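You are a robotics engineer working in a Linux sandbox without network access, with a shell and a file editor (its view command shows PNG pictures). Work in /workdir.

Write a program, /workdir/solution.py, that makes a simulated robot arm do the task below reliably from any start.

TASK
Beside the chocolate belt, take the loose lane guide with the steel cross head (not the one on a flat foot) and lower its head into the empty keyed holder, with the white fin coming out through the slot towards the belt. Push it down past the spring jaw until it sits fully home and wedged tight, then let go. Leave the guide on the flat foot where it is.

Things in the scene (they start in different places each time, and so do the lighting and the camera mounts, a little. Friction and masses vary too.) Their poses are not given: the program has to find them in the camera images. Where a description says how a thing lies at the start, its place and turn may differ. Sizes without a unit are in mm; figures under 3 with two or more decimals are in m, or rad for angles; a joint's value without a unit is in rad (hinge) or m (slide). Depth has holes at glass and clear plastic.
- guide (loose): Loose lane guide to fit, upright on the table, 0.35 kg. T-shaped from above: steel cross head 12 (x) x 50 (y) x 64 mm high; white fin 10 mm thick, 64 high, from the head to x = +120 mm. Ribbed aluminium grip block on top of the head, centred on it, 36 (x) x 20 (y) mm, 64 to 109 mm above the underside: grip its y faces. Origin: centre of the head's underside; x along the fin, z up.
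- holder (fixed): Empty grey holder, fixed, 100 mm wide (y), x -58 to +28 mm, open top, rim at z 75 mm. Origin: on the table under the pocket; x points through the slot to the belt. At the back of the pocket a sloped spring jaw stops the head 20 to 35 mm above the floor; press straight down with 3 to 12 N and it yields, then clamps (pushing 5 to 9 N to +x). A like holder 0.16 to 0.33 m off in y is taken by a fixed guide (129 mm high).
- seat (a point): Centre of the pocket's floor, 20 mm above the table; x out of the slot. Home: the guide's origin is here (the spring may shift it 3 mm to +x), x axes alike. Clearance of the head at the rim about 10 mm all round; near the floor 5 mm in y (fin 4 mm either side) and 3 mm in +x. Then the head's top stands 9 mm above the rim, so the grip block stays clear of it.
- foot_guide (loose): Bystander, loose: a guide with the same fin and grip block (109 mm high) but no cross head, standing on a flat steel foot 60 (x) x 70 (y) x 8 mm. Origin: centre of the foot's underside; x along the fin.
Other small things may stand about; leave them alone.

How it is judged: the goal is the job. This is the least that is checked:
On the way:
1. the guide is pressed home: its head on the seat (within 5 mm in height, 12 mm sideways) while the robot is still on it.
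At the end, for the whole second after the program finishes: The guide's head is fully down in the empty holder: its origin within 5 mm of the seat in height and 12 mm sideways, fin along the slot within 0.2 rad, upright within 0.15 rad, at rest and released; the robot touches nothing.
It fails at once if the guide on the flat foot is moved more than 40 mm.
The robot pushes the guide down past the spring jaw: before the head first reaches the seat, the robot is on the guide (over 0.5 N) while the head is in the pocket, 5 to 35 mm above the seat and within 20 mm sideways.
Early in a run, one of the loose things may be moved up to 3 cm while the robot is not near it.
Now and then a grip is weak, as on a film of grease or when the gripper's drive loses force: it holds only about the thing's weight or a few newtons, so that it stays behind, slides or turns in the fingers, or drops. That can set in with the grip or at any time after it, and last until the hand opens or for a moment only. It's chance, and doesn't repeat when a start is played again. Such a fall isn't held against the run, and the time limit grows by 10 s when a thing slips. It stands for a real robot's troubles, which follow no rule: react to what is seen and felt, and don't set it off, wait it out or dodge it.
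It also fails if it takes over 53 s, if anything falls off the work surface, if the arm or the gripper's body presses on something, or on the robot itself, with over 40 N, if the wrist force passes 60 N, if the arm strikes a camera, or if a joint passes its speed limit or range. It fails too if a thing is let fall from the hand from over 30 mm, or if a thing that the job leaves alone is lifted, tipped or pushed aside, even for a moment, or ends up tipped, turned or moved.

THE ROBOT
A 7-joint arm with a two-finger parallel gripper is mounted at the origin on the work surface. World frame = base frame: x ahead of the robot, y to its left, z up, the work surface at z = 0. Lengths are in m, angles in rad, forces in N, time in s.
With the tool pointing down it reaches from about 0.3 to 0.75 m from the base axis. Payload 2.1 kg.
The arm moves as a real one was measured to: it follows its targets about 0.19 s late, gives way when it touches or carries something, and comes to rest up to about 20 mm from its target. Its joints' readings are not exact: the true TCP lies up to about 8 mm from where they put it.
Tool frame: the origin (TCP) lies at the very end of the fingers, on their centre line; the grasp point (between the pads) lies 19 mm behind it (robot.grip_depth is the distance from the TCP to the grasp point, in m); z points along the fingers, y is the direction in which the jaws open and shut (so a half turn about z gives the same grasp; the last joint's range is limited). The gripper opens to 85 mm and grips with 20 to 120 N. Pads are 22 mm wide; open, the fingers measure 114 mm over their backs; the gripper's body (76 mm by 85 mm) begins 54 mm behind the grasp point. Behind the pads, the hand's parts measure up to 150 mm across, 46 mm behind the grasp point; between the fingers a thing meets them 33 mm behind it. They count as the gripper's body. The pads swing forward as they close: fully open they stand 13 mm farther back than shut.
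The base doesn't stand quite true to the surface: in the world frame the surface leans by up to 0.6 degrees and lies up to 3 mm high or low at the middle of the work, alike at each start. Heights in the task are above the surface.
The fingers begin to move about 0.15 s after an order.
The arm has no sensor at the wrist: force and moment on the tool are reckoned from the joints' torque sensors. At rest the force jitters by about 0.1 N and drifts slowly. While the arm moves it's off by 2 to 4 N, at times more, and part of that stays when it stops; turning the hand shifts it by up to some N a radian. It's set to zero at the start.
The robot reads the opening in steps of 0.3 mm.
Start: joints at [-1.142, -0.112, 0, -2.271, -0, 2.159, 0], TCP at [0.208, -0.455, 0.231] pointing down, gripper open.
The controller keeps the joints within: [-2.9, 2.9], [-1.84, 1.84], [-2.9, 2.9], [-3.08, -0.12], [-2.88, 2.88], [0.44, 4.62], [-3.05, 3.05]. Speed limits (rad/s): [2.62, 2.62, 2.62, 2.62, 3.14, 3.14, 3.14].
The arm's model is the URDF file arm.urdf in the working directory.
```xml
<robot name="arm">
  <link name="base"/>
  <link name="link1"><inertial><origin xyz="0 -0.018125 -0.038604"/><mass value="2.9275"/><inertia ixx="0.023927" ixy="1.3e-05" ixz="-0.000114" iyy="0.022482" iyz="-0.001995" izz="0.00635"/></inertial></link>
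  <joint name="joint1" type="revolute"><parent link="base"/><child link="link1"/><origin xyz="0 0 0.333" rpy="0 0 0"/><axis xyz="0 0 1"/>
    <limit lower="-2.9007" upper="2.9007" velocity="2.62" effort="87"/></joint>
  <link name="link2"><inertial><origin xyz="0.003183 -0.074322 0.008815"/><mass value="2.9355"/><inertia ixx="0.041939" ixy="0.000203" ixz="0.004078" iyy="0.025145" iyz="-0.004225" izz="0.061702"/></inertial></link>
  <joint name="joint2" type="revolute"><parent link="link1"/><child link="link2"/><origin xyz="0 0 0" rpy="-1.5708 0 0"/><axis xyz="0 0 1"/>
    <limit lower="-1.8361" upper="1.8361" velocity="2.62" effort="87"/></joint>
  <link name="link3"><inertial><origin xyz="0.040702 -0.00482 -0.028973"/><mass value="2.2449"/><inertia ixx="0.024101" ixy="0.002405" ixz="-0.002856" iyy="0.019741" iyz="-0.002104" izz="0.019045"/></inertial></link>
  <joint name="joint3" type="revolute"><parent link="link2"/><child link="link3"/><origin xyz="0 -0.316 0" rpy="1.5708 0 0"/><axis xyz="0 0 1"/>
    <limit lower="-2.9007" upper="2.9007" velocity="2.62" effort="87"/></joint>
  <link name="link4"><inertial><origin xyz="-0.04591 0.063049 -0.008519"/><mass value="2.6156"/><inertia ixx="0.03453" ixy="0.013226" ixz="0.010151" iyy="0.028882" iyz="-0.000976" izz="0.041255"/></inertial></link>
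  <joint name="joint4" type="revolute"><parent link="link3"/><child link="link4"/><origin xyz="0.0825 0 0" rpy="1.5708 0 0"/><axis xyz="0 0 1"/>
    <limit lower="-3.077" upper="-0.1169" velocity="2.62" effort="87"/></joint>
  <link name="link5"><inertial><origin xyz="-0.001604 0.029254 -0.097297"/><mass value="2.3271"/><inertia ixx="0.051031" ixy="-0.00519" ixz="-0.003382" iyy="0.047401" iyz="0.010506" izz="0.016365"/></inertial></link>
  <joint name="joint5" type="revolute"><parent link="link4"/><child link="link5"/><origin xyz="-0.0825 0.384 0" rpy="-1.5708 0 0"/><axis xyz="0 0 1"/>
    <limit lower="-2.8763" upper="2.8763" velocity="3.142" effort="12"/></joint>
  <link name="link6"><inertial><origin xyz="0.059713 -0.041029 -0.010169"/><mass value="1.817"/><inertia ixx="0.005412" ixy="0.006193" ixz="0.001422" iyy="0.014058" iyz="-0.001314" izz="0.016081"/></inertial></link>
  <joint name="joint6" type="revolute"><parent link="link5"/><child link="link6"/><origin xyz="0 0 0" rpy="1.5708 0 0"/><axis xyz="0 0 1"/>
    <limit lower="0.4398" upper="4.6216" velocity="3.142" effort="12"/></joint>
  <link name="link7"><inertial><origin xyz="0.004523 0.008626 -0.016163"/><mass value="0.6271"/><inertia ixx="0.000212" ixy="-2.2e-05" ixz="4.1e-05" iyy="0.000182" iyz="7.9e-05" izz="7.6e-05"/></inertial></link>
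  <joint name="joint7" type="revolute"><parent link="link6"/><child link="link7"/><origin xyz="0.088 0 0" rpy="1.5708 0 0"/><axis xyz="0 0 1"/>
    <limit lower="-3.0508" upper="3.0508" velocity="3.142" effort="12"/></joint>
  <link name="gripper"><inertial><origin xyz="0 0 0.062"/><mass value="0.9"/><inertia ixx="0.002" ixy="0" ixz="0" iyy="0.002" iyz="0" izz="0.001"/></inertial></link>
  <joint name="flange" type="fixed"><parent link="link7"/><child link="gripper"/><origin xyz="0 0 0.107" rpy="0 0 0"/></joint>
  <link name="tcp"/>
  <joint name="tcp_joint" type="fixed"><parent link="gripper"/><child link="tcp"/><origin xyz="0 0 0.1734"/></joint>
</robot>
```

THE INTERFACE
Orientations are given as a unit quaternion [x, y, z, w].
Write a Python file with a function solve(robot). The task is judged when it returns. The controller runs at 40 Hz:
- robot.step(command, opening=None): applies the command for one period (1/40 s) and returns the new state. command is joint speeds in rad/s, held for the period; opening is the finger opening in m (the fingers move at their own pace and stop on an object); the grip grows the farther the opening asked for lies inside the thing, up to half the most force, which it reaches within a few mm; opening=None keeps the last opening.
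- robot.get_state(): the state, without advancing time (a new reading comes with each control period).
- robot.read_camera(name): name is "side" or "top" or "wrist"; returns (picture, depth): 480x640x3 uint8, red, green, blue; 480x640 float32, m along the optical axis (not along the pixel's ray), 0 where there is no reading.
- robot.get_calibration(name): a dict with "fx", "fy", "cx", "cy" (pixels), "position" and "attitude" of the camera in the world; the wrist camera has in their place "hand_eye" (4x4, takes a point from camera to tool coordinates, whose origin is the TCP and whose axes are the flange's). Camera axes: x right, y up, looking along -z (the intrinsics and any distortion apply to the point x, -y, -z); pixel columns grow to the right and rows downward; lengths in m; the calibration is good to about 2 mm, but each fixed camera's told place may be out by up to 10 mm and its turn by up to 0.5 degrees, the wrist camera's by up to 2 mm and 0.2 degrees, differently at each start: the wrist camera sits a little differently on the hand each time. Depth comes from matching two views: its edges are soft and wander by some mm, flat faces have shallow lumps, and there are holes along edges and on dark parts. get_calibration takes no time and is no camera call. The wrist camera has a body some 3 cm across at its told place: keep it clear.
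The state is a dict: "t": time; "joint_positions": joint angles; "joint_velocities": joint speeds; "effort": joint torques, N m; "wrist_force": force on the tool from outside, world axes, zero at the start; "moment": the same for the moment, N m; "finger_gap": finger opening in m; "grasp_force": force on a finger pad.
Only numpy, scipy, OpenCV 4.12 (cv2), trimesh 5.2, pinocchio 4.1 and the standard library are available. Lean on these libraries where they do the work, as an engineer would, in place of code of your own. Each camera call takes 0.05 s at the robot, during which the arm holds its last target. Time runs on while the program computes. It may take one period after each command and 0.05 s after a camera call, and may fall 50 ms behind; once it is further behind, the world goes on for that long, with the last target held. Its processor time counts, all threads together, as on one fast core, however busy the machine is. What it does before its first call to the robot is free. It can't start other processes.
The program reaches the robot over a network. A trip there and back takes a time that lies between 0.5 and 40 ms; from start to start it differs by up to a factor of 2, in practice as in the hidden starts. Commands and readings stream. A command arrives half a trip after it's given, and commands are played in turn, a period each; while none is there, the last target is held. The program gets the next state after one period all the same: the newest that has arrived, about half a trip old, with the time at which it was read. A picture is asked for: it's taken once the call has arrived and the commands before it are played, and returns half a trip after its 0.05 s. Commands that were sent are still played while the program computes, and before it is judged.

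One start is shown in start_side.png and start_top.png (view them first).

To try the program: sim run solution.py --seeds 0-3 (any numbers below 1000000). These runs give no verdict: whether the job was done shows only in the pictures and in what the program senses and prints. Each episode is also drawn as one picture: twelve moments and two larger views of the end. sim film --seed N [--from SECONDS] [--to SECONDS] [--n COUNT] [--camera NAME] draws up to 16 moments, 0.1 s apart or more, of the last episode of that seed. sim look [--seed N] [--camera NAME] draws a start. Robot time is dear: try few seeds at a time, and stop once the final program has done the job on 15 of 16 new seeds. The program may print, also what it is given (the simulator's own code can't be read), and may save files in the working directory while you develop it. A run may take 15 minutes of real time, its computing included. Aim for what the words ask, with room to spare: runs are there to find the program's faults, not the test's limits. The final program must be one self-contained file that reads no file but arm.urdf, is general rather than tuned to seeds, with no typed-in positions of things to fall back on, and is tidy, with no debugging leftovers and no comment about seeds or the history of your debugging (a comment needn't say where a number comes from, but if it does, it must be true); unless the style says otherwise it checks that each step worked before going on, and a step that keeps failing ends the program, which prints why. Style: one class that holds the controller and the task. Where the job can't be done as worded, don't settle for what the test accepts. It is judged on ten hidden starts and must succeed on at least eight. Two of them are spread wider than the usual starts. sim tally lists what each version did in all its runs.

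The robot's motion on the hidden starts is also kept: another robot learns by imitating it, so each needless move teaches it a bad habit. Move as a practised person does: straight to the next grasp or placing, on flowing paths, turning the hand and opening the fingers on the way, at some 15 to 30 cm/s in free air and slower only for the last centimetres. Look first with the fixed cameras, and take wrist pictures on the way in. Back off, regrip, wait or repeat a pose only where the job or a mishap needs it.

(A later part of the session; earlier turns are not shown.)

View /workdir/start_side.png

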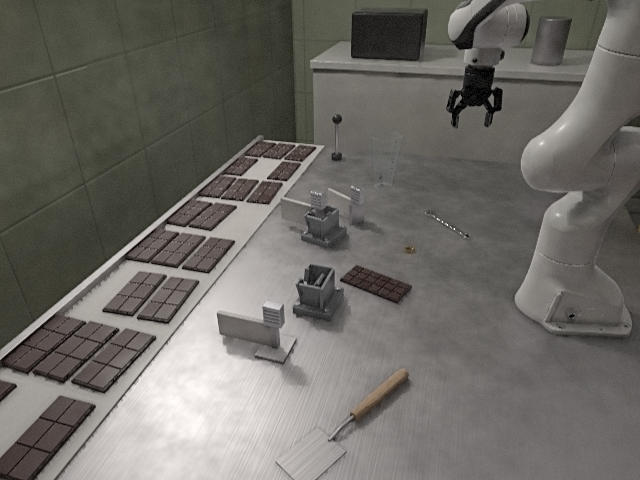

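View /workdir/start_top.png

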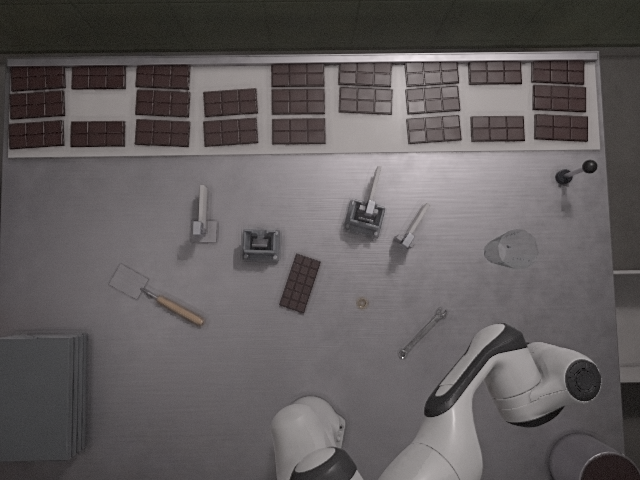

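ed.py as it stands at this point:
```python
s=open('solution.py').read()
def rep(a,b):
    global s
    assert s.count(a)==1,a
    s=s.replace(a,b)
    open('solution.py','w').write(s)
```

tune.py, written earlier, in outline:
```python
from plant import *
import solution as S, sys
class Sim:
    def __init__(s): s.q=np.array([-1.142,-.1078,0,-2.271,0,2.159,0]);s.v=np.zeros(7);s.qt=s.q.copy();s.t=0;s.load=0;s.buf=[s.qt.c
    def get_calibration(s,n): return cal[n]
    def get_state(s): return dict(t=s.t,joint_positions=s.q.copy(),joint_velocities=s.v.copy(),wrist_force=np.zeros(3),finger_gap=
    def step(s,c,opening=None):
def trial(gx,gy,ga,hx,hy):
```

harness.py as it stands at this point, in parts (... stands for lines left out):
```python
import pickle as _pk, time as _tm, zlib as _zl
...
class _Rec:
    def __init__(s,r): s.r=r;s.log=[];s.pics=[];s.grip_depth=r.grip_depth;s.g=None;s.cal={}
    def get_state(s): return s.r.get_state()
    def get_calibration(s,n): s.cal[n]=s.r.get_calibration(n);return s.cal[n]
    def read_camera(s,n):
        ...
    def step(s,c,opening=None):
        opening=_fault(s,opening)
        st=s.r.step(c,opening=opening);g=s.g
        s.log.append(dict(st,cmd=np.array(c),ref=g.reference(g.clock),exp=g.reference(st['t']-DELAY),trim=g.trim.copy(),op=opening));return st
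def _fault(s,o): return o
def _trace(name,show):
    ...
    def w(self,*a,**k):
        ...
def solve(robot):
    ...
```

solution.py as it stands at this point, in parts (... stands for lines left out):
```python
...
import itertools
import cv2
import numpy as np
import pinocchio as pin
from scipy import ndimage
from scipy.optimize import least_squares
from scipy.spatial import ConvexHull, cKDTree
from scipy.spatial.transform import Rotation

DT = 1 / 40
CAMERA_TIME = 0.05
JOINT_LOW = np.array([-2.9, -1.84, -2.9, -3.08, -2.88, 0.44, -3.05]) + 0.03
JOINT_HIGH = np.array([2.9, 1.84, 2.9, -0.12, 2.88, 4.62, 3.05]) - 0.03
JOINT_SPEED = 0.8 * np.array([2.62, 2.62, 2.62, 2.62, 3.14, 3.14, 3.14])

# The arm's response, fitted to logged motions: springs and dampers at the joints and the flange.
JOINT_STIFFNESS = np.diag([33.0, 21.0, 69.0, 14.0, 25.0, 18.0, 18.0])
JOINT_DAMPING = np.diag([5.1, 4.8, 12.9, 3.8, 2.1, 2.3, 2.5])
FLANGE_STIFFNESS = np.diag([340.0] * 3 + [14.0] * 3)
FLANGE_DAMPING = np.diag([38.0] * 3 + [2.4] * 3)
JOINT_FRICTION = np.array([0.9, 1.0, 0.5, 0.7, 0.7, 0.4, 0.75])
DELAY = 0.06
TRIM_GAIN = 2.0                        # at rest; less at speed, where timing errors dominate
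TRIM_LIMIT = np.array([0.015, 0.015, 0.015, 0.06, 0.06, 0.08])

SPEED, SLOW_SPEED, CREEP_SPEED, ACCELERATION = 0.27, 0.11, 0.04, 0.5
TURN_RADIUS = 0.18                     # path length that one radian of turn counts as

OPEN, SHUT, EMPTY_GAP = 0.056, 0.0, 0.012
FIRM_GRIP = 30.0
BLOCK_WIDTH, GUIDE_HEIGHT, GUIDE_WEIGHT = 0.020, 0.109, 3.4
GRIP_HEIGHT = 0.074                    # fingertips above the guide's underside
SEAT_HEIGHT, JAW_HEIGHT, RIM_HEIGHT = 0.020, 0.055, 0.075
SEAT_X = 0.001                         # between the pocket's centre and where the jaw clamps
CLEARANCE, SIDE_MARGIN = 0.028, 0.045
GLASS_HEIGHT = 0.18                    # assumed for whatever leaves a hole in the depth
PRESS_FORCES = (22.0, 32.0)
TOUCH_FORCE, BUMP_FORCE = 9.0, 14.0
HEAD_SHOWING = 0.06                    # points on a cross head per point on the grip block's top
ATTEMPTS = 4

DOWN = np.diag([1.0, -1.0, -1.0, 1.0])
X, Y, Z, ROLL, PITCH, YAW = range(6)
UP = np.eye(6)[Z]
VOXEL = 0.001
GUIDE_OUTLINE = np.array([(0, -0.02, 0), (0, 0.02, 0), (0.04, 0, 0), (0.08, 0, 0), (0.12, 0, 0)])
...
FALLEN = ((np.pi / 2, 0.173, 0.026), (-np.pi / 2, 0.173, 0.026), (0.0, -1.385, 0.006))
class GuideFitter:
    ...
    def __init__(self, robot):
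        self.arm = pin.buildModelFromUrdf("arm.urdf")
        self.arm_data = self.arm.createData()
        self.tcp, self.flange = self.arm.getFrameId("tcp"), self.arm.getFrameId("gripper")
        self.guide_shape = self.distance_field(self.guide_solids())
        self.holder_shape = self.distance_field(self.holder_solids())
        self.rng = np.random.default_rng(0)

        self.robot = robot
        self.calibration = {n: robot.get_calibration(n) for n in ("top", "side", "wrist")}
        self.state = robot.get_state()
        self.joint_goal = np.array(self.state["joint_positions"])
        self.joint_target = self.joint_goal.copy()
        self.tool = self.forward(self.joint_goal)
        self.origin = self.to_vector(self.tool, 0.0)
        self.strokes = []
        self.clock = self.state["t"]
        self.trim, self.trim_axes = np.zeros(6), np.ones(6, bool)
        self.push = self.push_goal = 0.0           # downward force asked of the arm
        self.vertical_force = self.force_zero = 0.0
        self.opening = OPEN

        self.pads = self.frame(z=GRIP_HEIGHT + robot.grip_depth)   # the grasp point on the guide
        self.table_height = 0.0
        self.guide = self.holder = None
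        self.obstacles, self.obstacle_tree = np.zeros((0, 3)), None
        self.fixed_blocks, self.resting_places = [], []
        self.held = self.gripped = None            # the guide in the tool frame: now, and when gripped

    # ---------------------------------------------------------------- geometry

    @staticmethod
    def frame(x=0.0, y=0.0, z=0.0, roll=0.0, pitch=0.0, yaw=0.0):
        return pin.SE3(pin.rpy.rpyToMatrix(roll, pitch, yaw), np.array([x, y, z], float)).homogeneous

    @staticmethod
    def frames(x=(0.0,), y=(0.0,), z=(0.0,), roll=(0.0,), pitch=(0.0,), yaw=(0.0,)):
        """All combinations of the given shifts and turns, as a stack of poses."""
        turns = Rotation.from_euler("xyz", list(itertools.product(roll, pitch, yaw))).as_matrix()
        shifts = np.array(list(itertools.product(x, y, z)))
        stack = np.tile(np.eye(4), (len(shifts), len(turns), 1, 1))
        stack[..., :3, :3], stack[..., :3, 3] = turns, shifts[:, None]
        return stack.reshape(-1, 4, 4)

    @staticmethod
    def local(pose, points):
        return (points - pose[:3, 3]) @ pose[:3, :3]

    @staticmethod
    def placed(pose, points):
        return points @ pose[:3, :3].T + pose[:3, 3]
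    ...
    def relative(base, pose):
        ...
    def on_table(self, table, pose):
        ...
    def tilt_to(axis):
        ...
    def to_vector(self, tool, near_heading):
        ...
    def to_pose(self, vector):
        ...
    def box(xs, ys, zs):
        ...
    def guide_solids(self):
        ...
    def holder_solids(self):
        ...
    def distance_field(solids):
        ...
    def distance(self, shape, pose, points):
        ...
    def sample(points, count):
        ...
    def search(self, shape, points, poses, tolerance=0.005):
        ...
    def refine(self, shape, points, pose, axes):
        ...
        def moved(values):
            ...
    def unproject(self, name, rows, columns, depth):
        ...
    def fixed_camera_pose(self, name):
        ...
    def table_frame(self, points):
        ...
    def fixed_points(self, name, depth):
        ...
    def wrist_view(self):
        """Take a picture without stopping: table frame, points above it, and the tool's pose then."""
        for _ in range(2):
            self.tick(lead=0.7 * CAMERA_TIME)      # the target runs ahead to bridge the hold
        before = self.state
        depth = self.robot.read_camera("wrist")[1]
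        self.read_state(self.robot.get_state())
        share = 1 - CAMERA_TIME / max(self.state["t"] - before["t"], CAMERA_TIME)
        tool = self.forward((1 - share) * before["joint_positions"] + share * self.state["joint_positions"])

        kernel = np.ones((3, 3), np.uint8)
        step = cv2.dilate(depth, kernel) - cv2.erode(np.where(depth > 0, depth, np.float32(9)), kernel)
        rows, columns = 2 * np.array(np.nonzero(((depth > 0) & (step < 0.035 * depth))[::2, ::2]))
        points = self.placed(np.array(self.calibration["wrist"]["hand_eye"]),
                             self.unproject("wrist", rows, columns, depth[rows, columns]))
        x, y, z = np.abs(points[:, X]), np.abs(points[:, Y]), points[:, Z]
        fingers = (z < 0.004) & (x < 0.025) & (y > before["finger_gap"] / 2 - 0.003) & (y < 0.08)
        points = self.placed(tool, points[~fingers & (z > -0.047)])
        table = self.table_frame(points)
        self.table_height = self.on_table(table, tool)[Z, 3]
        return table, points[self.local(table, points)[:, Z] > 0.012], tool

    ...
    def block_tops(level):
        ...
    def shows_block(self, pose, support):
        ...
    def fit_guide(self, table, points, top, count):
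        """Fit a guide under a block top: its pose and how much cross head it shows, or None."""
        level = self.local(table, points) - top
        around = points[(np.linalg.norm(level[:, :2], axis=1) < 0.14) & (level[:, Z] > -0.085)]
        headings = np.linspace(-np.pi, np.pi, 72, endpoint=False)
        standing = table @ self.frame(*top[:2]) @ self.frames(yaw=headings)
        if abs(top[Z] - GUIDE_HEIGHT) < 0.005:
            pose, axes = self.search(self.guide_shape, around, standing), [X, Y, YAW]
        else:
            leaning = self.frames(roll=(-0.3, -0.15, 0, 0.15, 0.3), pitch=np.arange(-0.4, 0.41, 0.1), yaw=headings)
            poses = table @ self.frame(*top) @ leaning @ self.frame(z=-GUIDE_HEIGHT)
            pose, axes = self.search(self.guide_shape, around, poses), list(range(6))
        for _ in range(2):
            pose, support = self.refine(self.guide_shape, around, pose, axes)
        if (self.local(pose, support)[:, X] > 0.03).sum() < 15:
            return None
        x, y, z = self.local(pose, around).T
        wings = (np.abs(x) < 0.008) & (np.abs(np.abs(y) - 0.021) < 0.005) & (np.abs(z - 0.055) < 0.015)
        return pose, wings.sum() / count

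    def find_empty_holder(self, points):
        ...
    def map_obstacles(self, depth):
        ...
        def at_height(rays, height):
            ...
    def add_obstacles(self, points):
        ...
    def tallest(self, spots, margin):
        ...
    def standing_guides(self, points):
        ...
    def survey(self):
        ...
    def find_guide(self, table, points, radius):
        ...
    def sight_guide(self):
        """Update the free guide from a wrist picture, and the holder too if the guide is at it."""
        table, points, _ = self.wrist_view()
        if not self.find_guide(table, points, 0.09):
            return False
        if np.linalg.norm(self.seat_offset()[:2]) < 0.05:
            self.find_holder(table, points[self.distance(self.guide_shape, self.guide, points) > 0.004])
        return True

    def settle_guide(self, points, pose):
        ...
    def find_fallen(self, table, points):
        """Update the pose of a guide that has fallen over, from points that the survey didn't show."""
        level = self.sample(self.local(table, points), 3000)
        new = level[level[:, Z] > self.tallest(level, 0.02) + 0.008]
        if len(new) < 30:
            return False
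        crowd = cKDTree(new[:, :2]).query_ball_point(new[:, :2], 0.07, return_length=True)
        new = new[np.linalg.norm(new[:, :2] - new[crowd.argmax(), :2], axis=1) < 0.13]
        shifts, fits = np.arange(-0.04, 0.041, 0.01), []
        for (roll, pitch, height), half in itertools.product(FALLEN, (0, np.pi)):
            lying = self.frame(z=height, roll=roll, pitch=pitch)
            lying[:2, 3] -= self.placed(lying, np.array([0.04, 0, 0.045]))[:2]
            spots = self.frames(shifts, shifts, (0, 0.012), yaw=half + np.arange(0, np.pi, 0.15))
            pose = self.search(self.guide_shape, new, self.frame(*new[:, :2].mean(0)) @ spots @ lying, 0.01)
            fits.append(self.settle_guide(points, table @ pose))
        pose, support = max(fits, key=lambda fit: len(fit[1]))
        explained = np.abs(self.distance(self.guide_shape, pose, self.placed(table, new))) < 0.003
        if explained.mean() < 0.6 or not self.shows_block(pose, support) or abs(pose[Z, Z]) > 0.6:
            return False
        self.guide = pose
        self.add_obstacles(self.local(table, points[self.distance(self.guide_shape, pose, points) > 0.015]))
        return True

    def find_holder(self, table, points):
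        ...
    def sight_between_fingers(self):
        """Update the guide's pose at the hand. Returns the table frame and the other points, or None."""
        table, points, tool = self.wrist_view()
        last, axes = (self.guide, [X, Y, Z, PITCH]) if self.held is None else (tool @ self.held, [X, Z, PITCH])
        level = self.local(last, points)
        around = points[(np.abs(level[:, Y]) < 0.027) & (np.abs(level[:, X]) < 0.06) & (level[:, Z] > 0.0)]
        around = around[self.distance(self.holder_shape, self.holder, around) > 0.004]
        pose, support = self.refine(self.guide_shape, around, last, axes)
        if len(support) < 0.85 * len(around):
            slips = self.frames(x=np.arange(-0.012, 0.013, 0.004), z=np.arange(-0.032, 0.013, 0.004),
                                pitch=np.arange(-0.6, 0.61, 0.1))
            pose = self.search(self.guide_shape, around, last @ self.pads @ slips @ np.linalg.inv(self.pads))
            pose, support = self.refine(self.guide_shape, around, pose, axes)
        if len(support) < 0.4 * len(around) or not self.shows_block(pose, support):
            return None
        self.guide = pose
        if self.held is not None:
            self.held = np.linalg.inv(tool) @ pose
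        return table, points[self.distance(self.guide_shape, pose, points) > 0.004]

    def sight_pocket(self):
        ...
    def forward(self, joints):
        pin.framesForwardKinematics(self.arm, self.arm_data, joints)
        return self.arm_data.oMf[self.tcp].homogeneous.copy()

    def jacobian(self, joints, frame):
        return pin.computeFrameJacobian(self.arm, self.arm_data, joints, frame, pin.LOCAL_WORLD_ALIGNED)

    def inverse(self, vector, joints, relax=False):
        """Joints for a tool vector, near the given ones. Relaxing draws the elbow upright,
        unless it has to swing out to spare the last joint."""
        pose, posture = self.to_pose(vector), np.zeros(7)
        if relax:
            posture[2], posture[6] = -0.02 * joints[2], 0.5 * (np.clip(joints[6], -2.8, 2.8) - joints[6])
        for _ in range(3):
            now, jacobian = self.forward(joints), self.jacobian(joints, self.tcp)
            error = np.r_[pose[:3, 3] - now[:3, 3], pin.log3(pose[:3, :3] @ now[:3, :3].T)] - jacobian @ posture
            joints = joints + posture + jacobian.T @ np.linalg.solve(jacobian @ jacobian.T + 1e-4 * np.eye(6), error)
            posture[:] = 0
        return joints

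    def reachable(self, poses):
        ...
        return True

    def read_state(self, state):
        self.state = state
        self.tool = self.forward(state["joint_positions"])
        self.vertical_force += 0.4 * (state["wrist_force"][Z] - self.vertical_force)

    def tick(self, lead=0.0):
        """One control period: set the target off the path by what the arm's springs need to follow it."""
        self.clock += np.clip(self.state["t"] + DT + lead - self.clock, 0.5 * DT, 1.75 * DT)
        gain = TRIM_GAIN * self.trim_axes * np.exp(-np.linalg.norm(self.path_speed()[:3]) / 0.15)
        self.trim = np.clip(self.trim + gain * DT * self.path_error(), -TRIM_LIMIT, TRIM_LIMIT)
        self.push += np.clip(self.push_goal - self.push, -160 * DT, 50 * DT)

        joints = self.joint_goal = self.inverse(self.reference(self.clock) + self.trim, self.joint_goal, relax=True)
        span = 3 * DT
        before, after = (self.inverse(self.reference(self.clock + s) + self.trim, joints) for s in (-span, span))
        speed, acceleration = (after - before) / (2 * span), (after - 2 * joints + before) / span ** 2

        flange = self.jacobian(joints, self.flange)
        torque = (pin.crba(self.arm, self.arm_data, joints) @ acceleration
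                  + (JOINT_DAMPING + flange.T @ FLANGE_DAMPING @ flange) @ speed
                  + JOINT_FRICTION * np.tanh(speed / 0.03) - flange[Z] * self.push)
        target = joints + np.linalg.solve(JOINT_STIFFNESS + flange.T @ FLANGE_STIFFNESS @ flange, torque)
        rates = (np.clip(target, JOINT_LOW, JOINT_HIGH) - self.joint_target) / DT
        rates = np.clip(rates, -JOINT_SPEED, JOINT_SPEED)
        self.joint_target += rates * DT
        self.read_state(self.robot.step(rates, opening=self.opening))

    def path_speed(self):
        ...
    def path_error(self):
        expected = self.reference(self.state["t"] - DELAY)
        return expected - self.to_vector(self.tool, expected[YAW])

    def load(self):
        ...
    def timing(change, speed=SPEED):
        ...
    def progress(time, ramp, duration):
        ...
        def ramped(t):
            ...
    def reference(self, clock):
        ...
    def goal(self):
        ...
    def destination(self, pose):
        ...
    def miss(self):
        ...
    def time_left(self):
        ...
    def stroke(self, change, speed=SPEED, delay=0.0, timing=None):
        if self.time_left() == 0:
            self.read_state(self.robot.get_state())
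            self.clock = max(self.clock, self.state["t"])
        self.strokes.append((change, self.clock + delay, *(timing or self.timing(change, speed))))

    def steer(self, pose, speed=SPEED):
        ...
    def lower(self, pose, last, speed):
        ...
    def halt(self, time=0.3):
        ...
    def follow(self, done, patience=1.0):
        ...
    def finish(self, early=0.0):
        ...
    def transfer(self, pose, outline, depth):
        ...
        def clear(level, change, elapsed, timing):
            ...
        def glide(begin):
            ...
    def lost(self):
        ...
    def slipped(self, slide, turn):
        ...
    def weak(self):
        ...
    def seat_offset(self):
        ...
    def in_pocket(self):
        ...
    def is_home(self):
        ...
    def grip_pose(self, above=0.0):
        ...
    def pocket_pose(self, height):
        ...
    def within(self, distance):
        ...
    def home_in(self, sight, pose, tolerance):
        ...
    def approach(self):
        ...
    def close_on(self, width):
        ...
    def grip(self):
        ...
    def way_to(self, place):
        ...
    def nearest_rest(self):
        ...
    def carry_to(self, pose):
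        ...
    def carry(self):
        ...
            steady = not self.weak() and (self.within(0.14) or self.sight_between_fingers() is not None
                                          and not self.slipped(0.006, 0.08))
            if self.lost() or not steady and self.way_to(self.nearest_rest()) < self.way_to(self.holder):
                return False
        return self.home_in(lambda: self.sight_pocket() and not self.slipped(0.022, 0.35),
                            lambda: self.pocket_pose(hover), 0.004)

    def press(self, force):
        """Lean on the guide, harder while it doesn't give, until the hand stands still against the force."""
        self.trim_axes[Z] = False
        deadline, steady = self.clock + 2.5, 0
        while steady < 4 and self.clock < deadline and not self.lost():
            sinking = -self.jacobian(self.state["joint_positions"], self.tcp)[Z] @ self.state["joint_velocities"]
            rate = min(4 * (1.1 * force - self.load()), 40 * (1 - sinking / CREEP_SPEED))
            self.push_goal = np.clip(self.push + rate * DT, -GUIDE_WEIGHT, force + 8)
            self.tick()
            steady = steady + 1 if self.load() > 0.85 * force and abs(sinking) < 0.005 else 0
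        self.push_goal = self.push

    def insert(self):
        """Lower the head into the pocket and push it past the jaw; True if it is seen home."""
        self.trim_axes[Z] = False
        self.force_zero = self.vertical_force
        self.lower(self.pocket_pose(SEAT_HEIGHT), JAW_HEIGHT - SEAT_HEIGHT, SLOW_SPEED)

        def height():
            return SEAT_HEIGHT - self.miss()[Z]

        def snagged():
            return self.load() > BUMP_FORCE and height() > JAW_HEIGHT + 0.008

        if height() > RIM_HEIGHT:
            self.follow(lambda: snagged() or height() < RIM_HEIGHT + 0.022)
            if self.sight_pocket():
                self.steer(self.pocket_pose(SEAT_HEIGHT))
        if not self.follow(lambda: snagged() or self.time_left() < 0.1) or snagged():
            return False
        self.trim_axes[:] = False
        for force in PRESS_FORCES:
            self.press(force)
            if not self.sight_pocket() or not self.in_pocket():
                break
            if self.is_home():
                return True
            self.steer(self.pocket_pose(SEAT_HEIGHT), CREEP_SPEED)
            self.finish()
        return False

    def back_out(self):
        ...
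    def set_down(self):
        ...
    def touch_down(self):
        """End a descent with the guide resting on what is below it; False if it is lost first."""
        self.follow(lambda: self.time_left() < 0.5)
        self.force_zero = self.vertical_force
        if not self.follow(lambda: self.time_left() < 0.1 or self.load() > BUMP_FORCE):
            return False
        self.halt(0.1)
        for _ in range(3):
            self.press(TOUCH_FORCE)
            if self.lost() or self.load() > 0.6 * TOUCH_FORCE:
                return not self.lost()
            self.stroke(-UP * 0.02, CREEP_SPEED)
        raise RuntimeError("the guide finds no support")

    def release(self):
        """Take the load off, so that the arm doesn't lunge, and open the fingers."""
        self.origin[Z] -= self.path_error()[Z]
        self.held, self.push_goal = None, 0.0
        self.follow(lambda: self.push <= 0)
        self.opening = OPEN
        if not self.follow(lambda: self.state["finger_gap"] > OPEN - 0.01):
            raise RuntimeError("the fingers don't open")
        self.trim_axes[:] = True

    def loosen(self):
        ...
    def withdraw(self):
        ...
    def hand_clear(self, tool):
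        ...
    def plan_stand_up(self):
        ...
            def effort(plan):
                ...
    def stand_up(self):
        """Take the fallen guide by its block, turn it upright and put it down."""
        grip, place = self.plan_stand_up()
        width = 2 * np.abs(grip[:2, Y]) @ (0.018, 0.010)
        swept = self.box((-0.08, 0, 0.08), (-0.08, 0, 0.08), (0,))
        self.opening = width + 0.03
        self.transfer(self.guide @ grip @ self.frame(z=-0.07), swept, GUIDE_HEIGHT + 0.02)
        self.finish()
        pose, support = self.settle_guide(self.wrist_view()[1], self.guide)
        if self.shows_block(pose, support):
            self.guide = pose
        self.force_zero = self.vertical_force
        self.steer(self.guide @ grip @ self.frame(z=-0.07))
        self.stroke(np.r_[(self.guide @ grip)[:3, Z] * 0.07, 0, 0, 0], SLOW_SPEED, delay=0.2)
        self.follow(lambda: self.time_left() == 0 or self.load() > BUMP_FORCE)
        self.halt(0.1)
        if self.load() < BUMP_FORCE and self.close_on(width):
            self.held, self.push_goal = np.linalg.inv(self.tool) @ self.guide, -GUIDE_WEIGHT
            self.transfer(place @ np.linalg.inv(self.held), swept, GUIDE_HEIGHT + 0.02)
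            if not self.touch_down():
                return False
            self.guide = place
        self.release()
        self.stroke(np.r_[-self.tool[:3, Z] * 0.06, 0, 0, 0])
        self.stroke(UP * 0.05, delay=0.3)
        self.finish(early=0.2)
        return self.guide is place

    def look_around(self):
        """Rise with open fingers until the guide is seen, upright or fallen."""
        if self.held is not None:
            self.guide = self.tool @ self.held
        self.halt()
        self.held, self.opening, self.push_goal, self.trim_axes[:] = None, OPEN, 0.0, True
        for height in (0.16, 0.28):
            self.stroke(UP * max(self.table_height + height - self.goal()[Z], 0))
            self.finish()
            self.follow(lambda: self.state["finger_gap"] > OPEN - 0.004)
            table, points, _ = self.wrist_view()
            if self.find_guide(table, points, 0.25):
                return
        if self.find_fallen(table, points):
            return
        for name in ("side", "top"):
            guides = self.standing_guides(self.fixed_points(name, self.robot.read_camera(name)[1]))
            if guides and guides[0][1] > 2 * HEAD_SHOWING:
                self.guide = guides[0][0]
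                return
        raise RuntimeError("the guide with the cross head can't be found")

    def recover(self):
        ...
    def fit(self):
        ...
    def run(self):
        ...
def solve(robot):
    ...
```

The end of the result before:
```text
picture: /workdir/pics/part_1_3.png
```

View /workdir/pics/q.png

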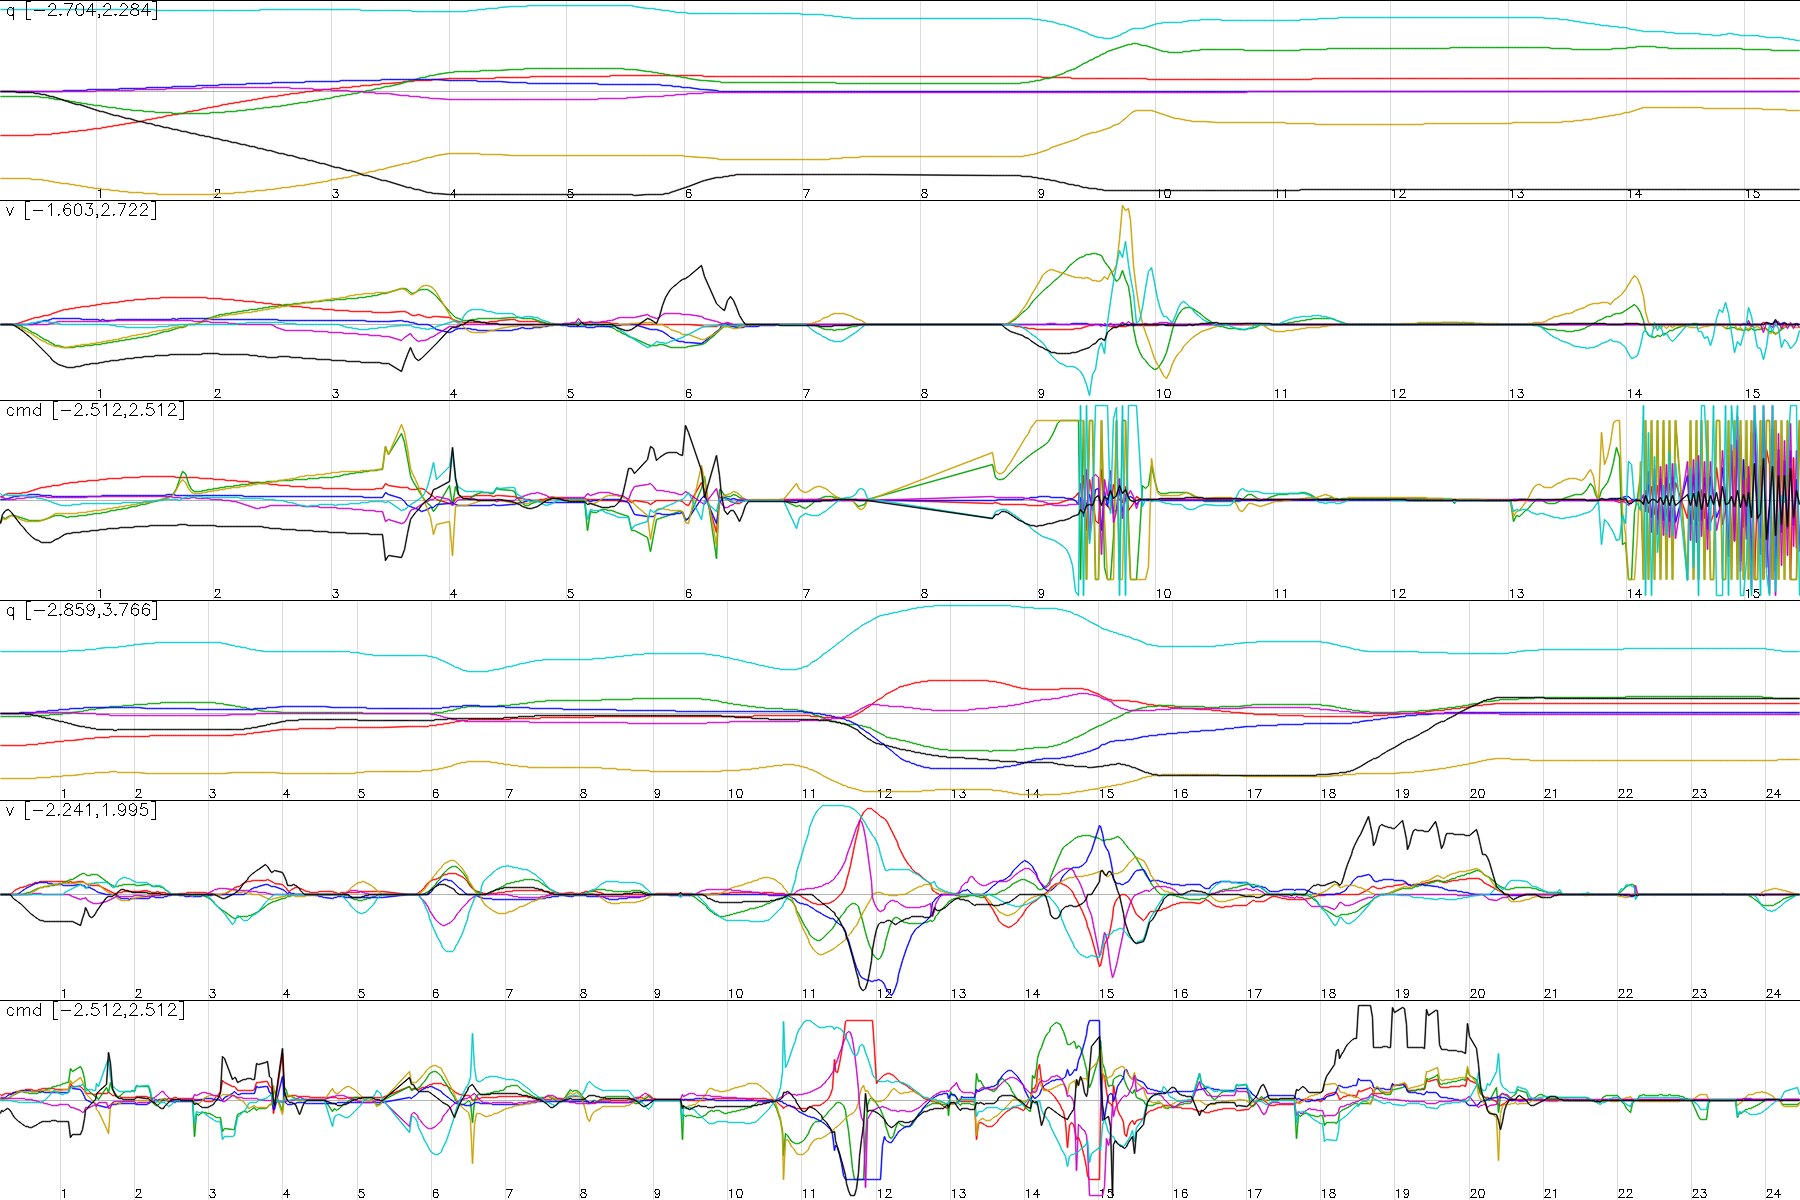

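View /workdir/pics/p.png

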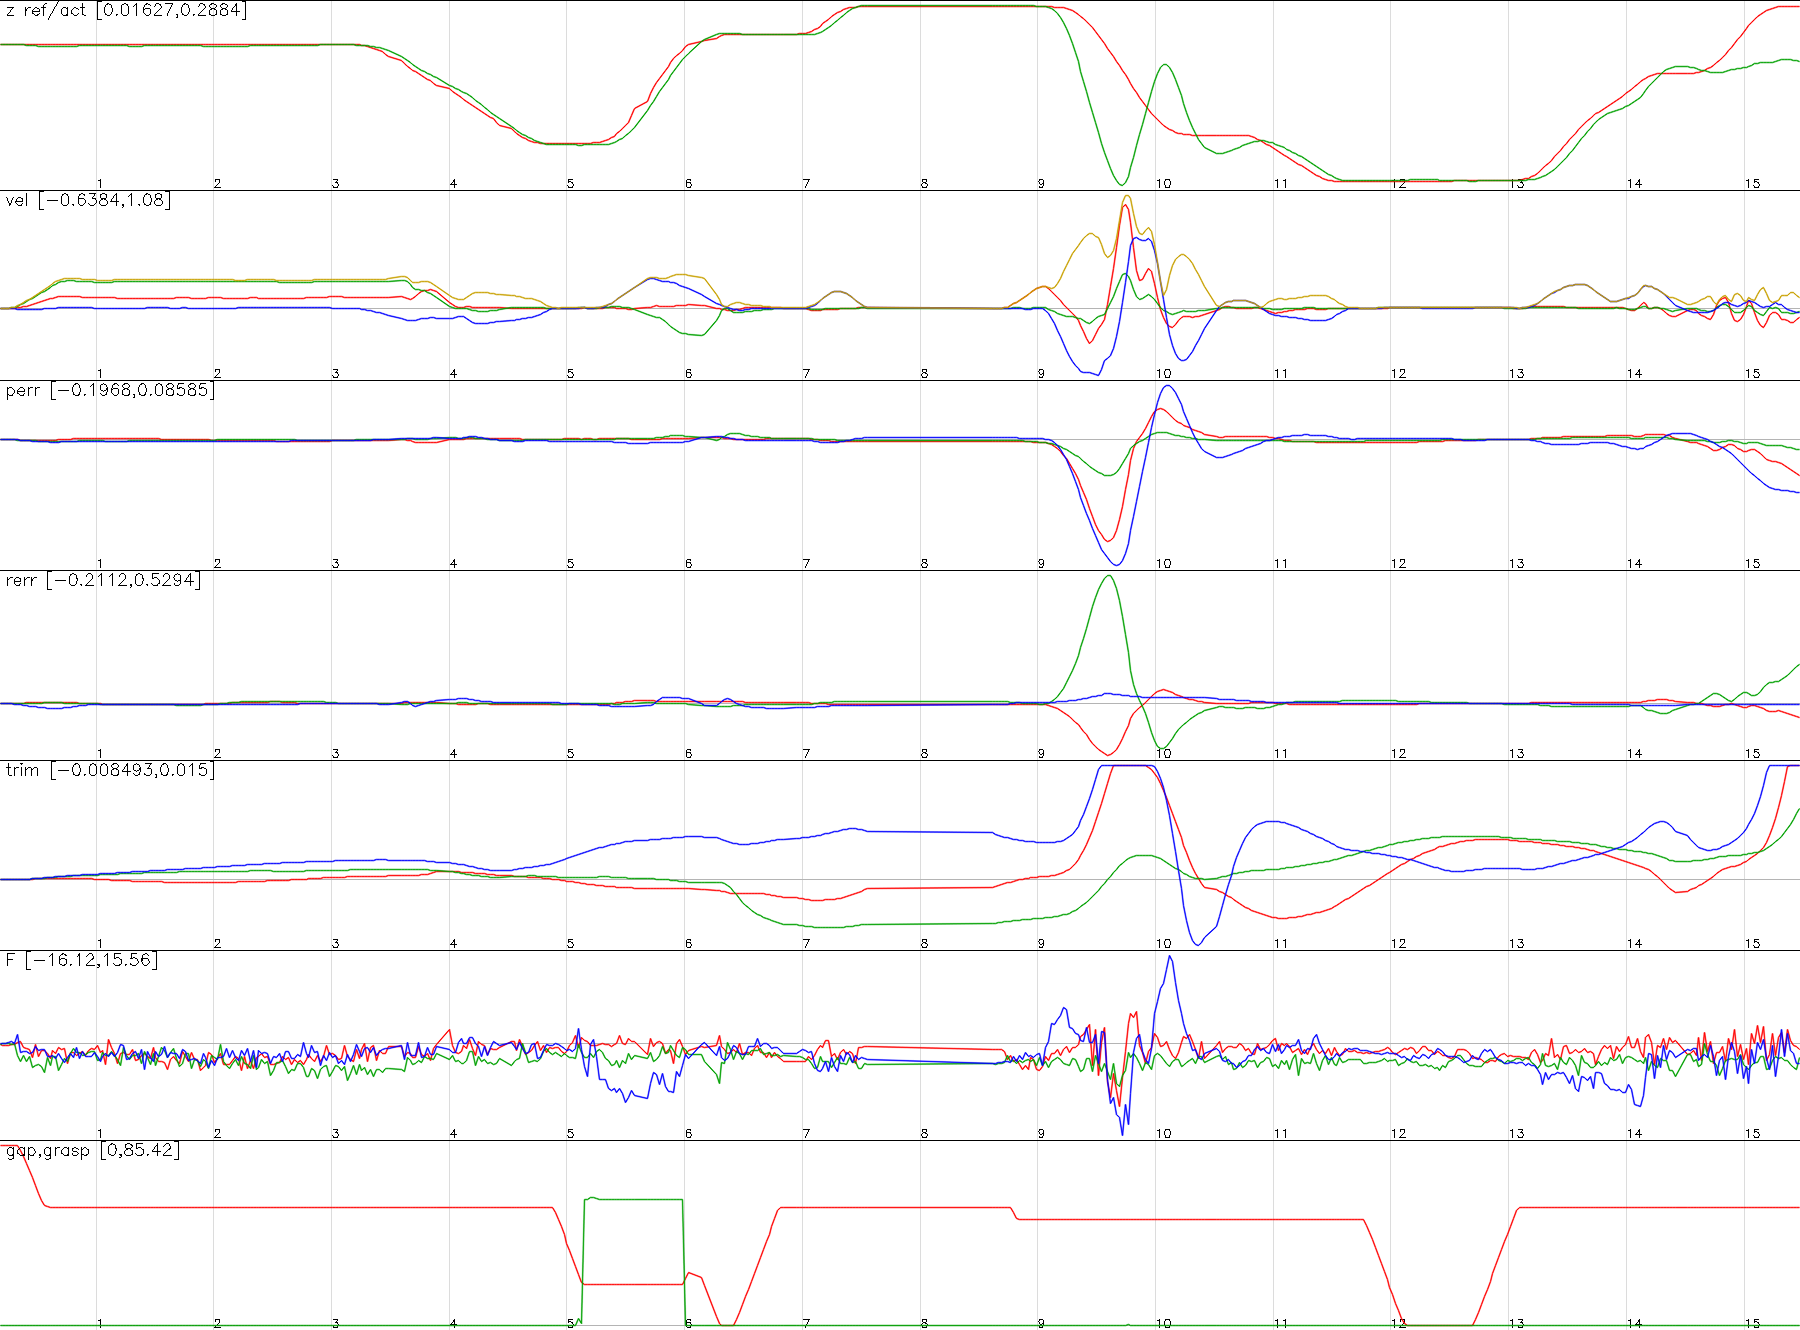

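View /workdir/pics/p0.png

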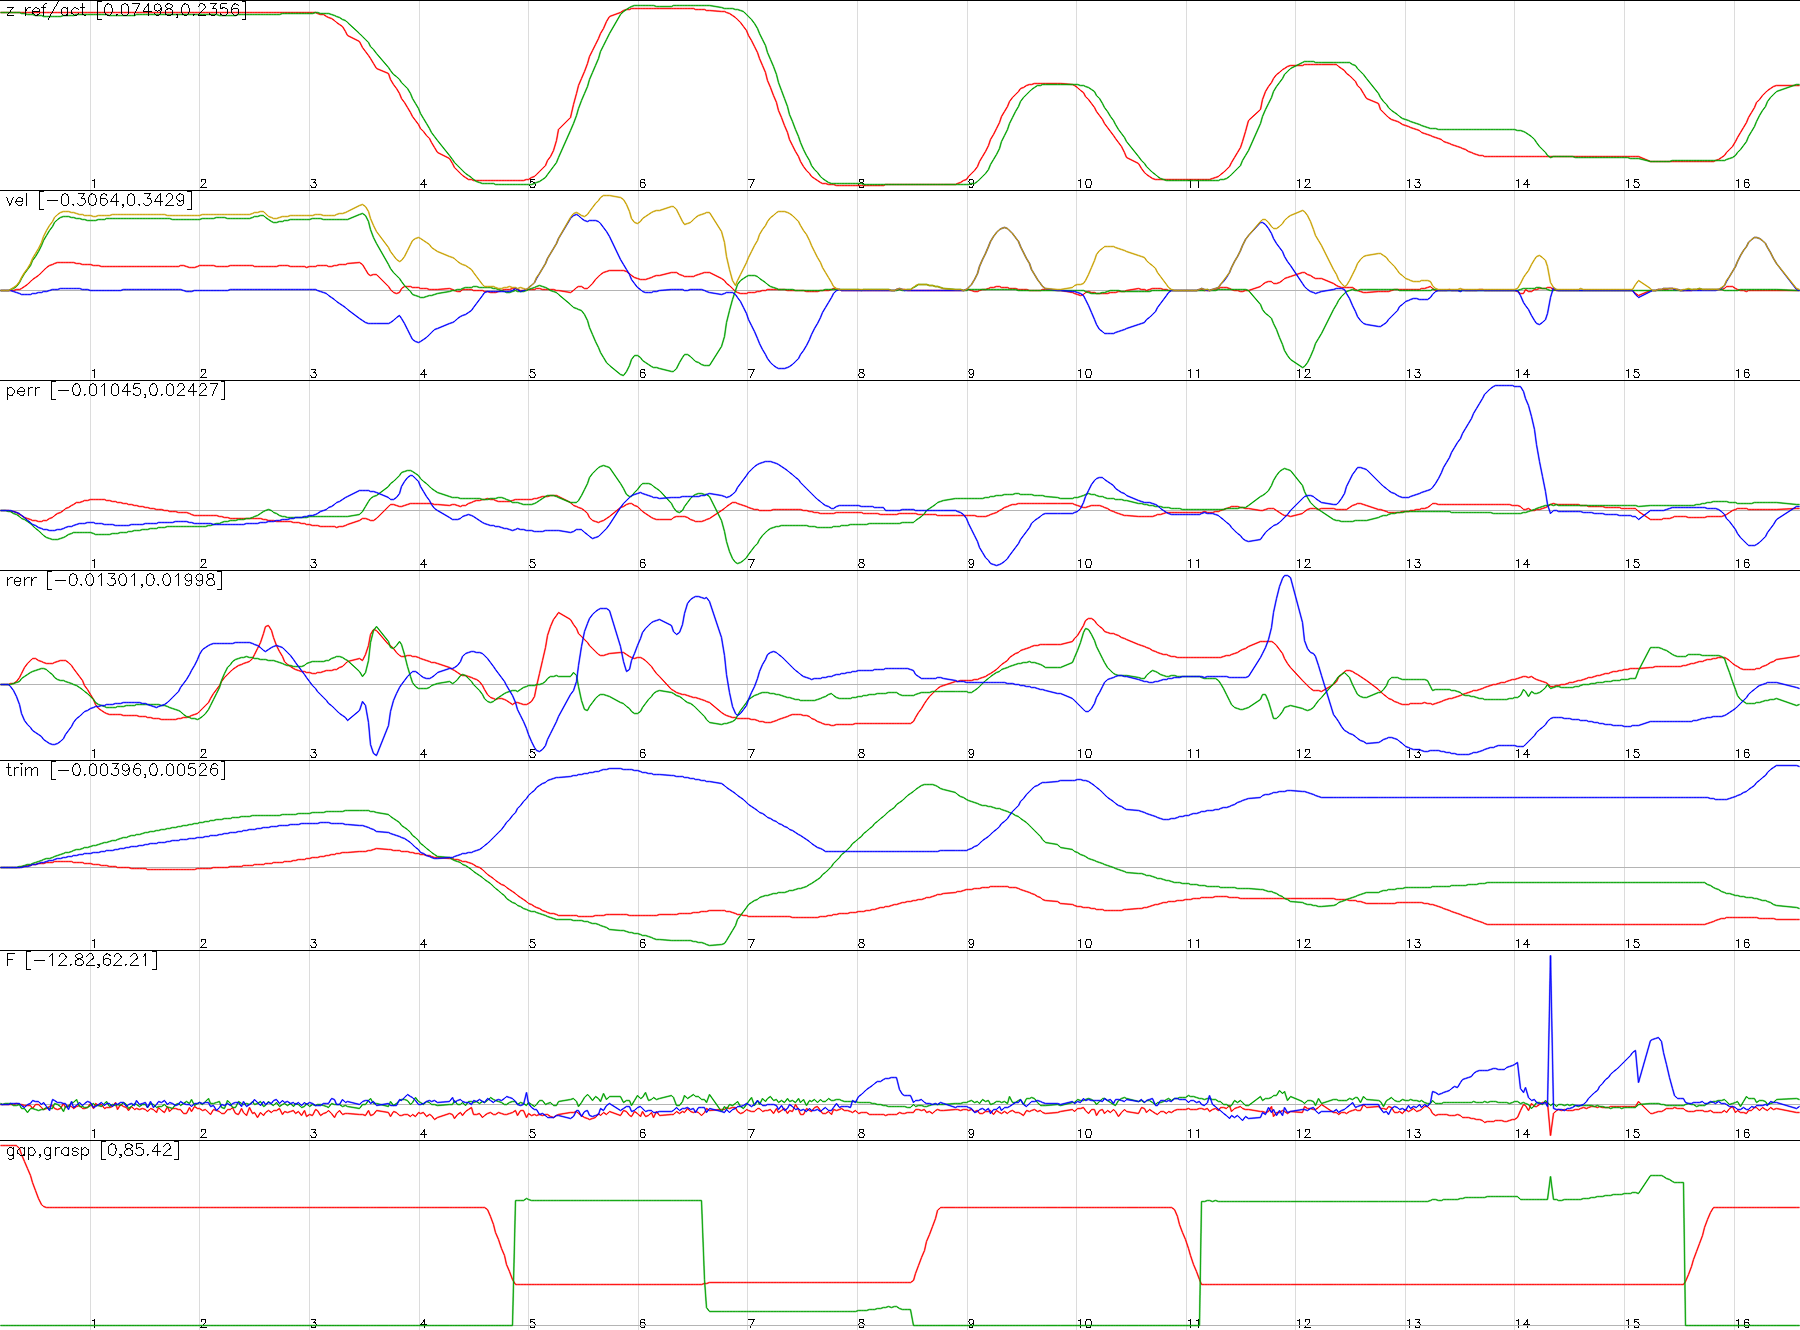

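```bash
cd /workdir; python3 - <<'E'
from ed import rep
import ed
def between(a,b,new):
    s=ed.s;i=s.index(a);j=s.index(b,i);rep(s[i:j],new)
rep("JOINT_SPEED = 0.8 * np.array([2.62, 2.62, 2.62, 2.62, 3.14, 3.14, 3.14])\n",'''JOINT_SPEED = 0.75 * np.array([2.62, 2.62, 2.62, 2.62, 3.14, 3.14, 3.14])
SHOULDER = np.array([0.0, 0.0, 0.333])
WRIST_BACK, WRIST_ASIDE = 0.2804, 0.088    # the wrist's centre, from the fingertips
MOST_REACH = 0.695                         # shoulder to wrist, short of a straight elbow
''')
rep('''        pose, posture = self.to_pose(vector), np.zeros(7)
''','''        pose, posture = self.within_reach(self.to_pose(vector)), np.zeros(7)
''')
rep('''    def inverse(self''','''    @staticmethod
    def within_reach(pose):
        """The tool pose, drawn in smoothly where it would stretch the arm."""
        axis = pose[:3, Z]
        arm = pose[:3, 3] - WRIST_BACK * axis - SHOULDER
        reach = np.hypot(arm @ axis, np.linalg.norm(np.cross(arm, axis)) - WRIST_ASIDE)
        drawn = pose.copy()
        drawn[:2, 3] -= arm[:2] / np.linalg.norm(arm[:2]) * 0.004 * np.logaddexp(0, (reach - MOST_REACH) / 0.004)
        return drawn

    def inverse(self''')
rep('''self.state["t"] + DT + lead - self.clock''','''self.now() + DT + lead - self.clock''')
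rep("0.5 * DT, 1.75 * DT)","0.5 * DT * self.pace, 1.75 * DT * self.pace)")
rep("self.now() + DT + lead - self.clock","self.now() + (DT + lead) * self.pace - self.clock")
rep('self.reference(self.state["t"] - DELAY)','self.reference(self.now() - DELAY * self.pace)')
rep('max(self.clock, self.state["t"])','max(self.clock, self.now())')
rep('''        self.clock = self.state["t"]
''','''        self.clock = self.state["t"]
        self.pace, self.time_lost = 1.0, 0.0       # the path's clock runs slow where joints would hurry
''')
rep('''        self.state = state
''','''        self.time_lost += (1 - self.pace) * (state["t"] - self.state["t"])
        self.state = state
''')
rep('''    def tick(self''','''    def now(self):
        return self.state["t"] - self.time_lost

    def tick(self''')
rep('''
        flange = self.jacobian(joints, self.flange)
''','''        hurry = (np.abs([speed, speed + 0.15 * acceleration]) / (0.8 * JOINT_SPEED)).max()
        self.pace += np.clip(0.2 * (1 / max(hurry, 1.0) - self.pace), -0.1, 0.02)
        speed, acceleration = speed * self.pace, acceleration * self.pace ** 2

        flange = self.jacobian(joints, self.flange)
''')
rep('''        rates = np.clip(rates, -JOINT_SPEED, JOINT_SPEED)
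''','''        rates[:6] /= max(np.abs(rates / JOINT_SPEED)[:6].max(), 1.0)
        rates = np.clip(rates, -JOINT_SPEED, JOINT_SPEED)
''')
rep("0.27, 0.11, 0.04, 0.5","0.27, 0.1, 0.04, 0.5")
rep("JAW_HEIGHT - SEAT_HEIGHT, SLOW_SPEED)","0.01, SLOW_SPEED)")
rep("PRESS_FORCES = (22.0, 32.0)\nTOUCH_FORCE, BUMP_FORCE = 9.0, 14.0","TOUCH_FORCE, HOME_FORCE, MOST_FORCE, BUMP_FORCE = 9.0, 16.0, 30.0, 14.0")
rep("        for force in PRESS_FORCES:\n            self.press(force)","        for _ in range(2):\n            self.press(HOME_FORCE, MOST_FORCE)")
rep("self.press(TOUCH_FORCE)","self.press(TOUCH_FORCE, TOUCH_FORCE)")
rep('''    def press(self, force):
        """Lean on the guide, harder while it doesn't give, until the hand stands still against the force."""''','''    def press(self, at_goal, short_of_goal):
        """Lean on the guide until the hand stands still against a force, which depends on how deep it has got."""''')
rep('''            sinking = -''','''            force = at_goal if self.miss()[Z] > -0.003 else short_of_goal
            sinking = -''')
rep("rate = min(4 * (1.1 * force","rate = min(5 * (1.1 * force")
rep('''        self.held, self.push_goal = None, 0.0
        self.follow''','''        if self.held is not None:
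            self.guide = self.tool @ self.held
        self.held, self.push_goal = None, 0.0
        self.follow''')
rep("z=np.arange(-0.032, 0.013, 0.004)","z=np.arange(-0.032, 0.025, 0.004)")
rep('''        if self.load() < BUMP_FORCE and self.close_on(width):
''','''        gripped = self.load() < BUMP_FORCE and self.close_on(width)
        if gripped:
''')
rep('''                return False
            self.guide = place
''','''                return False
''')
rep("        return self.guide is place","        return gripped")
s=open('harness.py').read().replace("exp=g.reference(st['t']-DELAY)","exp=g.reference(st['t']-g.time_lost-DELAY*g.pace),pace=g.pace");open('harness.py','w').write(s)
E
cat > tune2.py <<'E'
from tune import *
def rep(name,r,g):
    P=np.array([x[1] for x in r.log]);E=P-np.array([x[3][:3] for x in r.log]);print(name,'T %.1f'%r.t,'err',abs(E).max(0),'vmax',r.vm/np.array([2.62]*4+[3.14]*3),'lost %.2f'%g.time_lost,'miss',g.miss()[:3])
st=Sim.step
def step(s,c,opening=None):
    o=st(s,c,opening);s.vm=np.maximum(getattr(s,'vm',0),abs(s.v));s.log[-1]=s.log[-1][:3]+(s.g.reference(s.t-s.g.time_lost-S.DELAY*s.g.pace),);return o
Sim.step=step
def new():
    r=Sim();g=S.GuideFitter(r);r.g=g;g.add_obstacles(np.array([[.55,0,.13]]));return r,g
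for c in [(.57,.4,-.4),(.64,.42,2.),(.66,-.4,2.55),(.6,-.35,2.62),(.6,.35,-2.6),(.35,.1,3.1),(.3,-.15,0)]:
    r,g=new();g.guide=g.frame(*c[:2],yaw=c[2]);g.transfer(g.grip_pose(.07),g.box((0,),(0,),(0,)),0);g.finish(.4);g.steer(g.grip_pose(),.1);g.finish();[g.tick() for i in range(10)];q=r.q.copy()
    g.held=g.frame(z=.074)@S.DOWN;g.held=np.linalg.inv(g.tool)@g.guide;g.holder=g.frame(.66,-.2*np.sign(c[1]));r.load=-3.4;g.carry_to(g.pocket_pose(.1));g.finish();rep(str(c)+' q7=%.2f'%q[6],r,g)
for pose in [(.6526,.2907,.012,0,-1.3556,2.8754),(.3867,-.1192,.0365,1.57,.17,1.847),(.55,.1,.026,-1.57,.17,0),(.5,-.2,.006,0,-1.385,0),(.6,-.2,.026,1.57,.17,-1.5)]:
    r,g=new();g.transfer(g.frame(.55,.2*np.sign(pose[1]),.28,yaw=-.5)@S.DOWN,g.box((0,),(0,),(0,)),0);g.finish();g.guide=g.frame(*pose);g.resting_places=[g.frame(.5,.3*np.sign(pose[1]))]
    try: grip,place=g.plan_stand_up()
    except RuntimeError as e: print(e);continue
    sw=g.box((0,),(0,),(0,));g.transfer(g.guide@grip@g.frame(z=-.07),sw,.129);g.finish();g.steer(g.guide@grip,.1);g.finish();g.transfer(place@grip,sw,.129);g.finish();g.stroke(S.UP*.08);g.finish();g.guide=place;g.transfer(g.grip_pose(.07),sw,0);g.finish();rep(str(pose),r,g)
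E
OMP_NUM_THREADS=1 python3 tune2.py
```

```text
(0.57, 0.4, -0.4) q7=1.16 T 8.5 err [0.0031 0.0037 0.003 ] vmax [0.2641 0.3092 0.1205 0.3226 0.1652 0.1261 0.2072] lost 0.00 miss [ 0.0007 -0.0007 -0.0006]
(0.64, 0.42, 2.0) q7=-1.31 T 8.7 err [0.0029 0.0052 0.0027] vmax [0.1891 0.3477 0.0987 0.4483 0.0963 0.1177 0.1965] lost 0.00 miss [-0.0003 -0.005   0.0009]
(0.66, -0.4, 2.55) q7=-2.91 T 7.6 err [0.0026 0.0039 0.0031] vmax [0.2152 0.259  0.097  0.3389 0.1143 0.139  0.4833] lost 0.00 miss [0.0001 0.0037 0.0005]
(0.6, -0.35, 2.62) q7=2.91 T 7.0 err [0.0034 0.0041 0.0033] vmax [0.2184 0.2231 0.275  0.2234 0.1925 0.1251 0.6012] lost 0.05 miss [-0.0006  0.0041  0.0006]
(0.6, 0.35, -2.6) q7=2.92 T 8.2 err [0.0063 0.0067 0.0042] vmax [0.4418 0.3142 0.4441 0.3158 0.2725 0.1251 0.5244] lost 0.00 miss [-0.0012 -0.0027  0.0002]
(0.35, 0.1, 3.1) q7=-2.84 T 7.8 err [0.0028 0.0045 0.0028] vmax [0.2339 0.2525 0.0709 0.2708 0.0468 0.3094 0.4042] lost 0.00 miss [-0.0002 -0.0006 -0.0002]
(0.3, -0.15, 0) q7=-0.53 T 5.9 err [0.0023 0.0055 0.0029] vmax [0.212  0.3026 0.1296 0.3472 0.1023 0.3317 0.1953] lost 0.00 miss [-0.0021  0.0027  0.0004]
the guide has fallen over where the hand can't get at it
(0.3867, -0.1192, 0.0365, 1.57, 0.17, 1.847) T 11.5 err [0.0029 0.0042 0.0038] vmax [0.3006 0.3744 0.131  0.2916 0.4596 0.4795 0.5896] lost 0.37 miss [-0.0005 -0.0025 -0.0011]
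(0.55, 0.1, 0.026, -1.57, 0.17, 0) T 12.4 err [0.0024 0.0065 0.0027] vmax [0.2904 0.2999 0.1528 0.3358 0.3504 0.313  0.5603] lost 0.01 miss [-0.0014  0.0036 -0.0013]
(0.5, -0.2, 0.006, 0, -1.385, 0) T 14.2 err [0.003  0.0038 0.0054] vmax [0.5556 0.3284 0.465  0.2489 0.6162 0.4843 0.6028] lost 0.82 miss [ 0.002   0.0027 -0.0002]
(0.6, -0.2, 0.026, 1.57, 0.17, -1.5) T 11.8 err [0.0049 0.004  0.0029] vmax [0.1714 0.2975 0.1818 0.4402 0.459  0.3604 0.5944] lost 0.50 miss [-0.0007 -0.0024 -0.0002]
```

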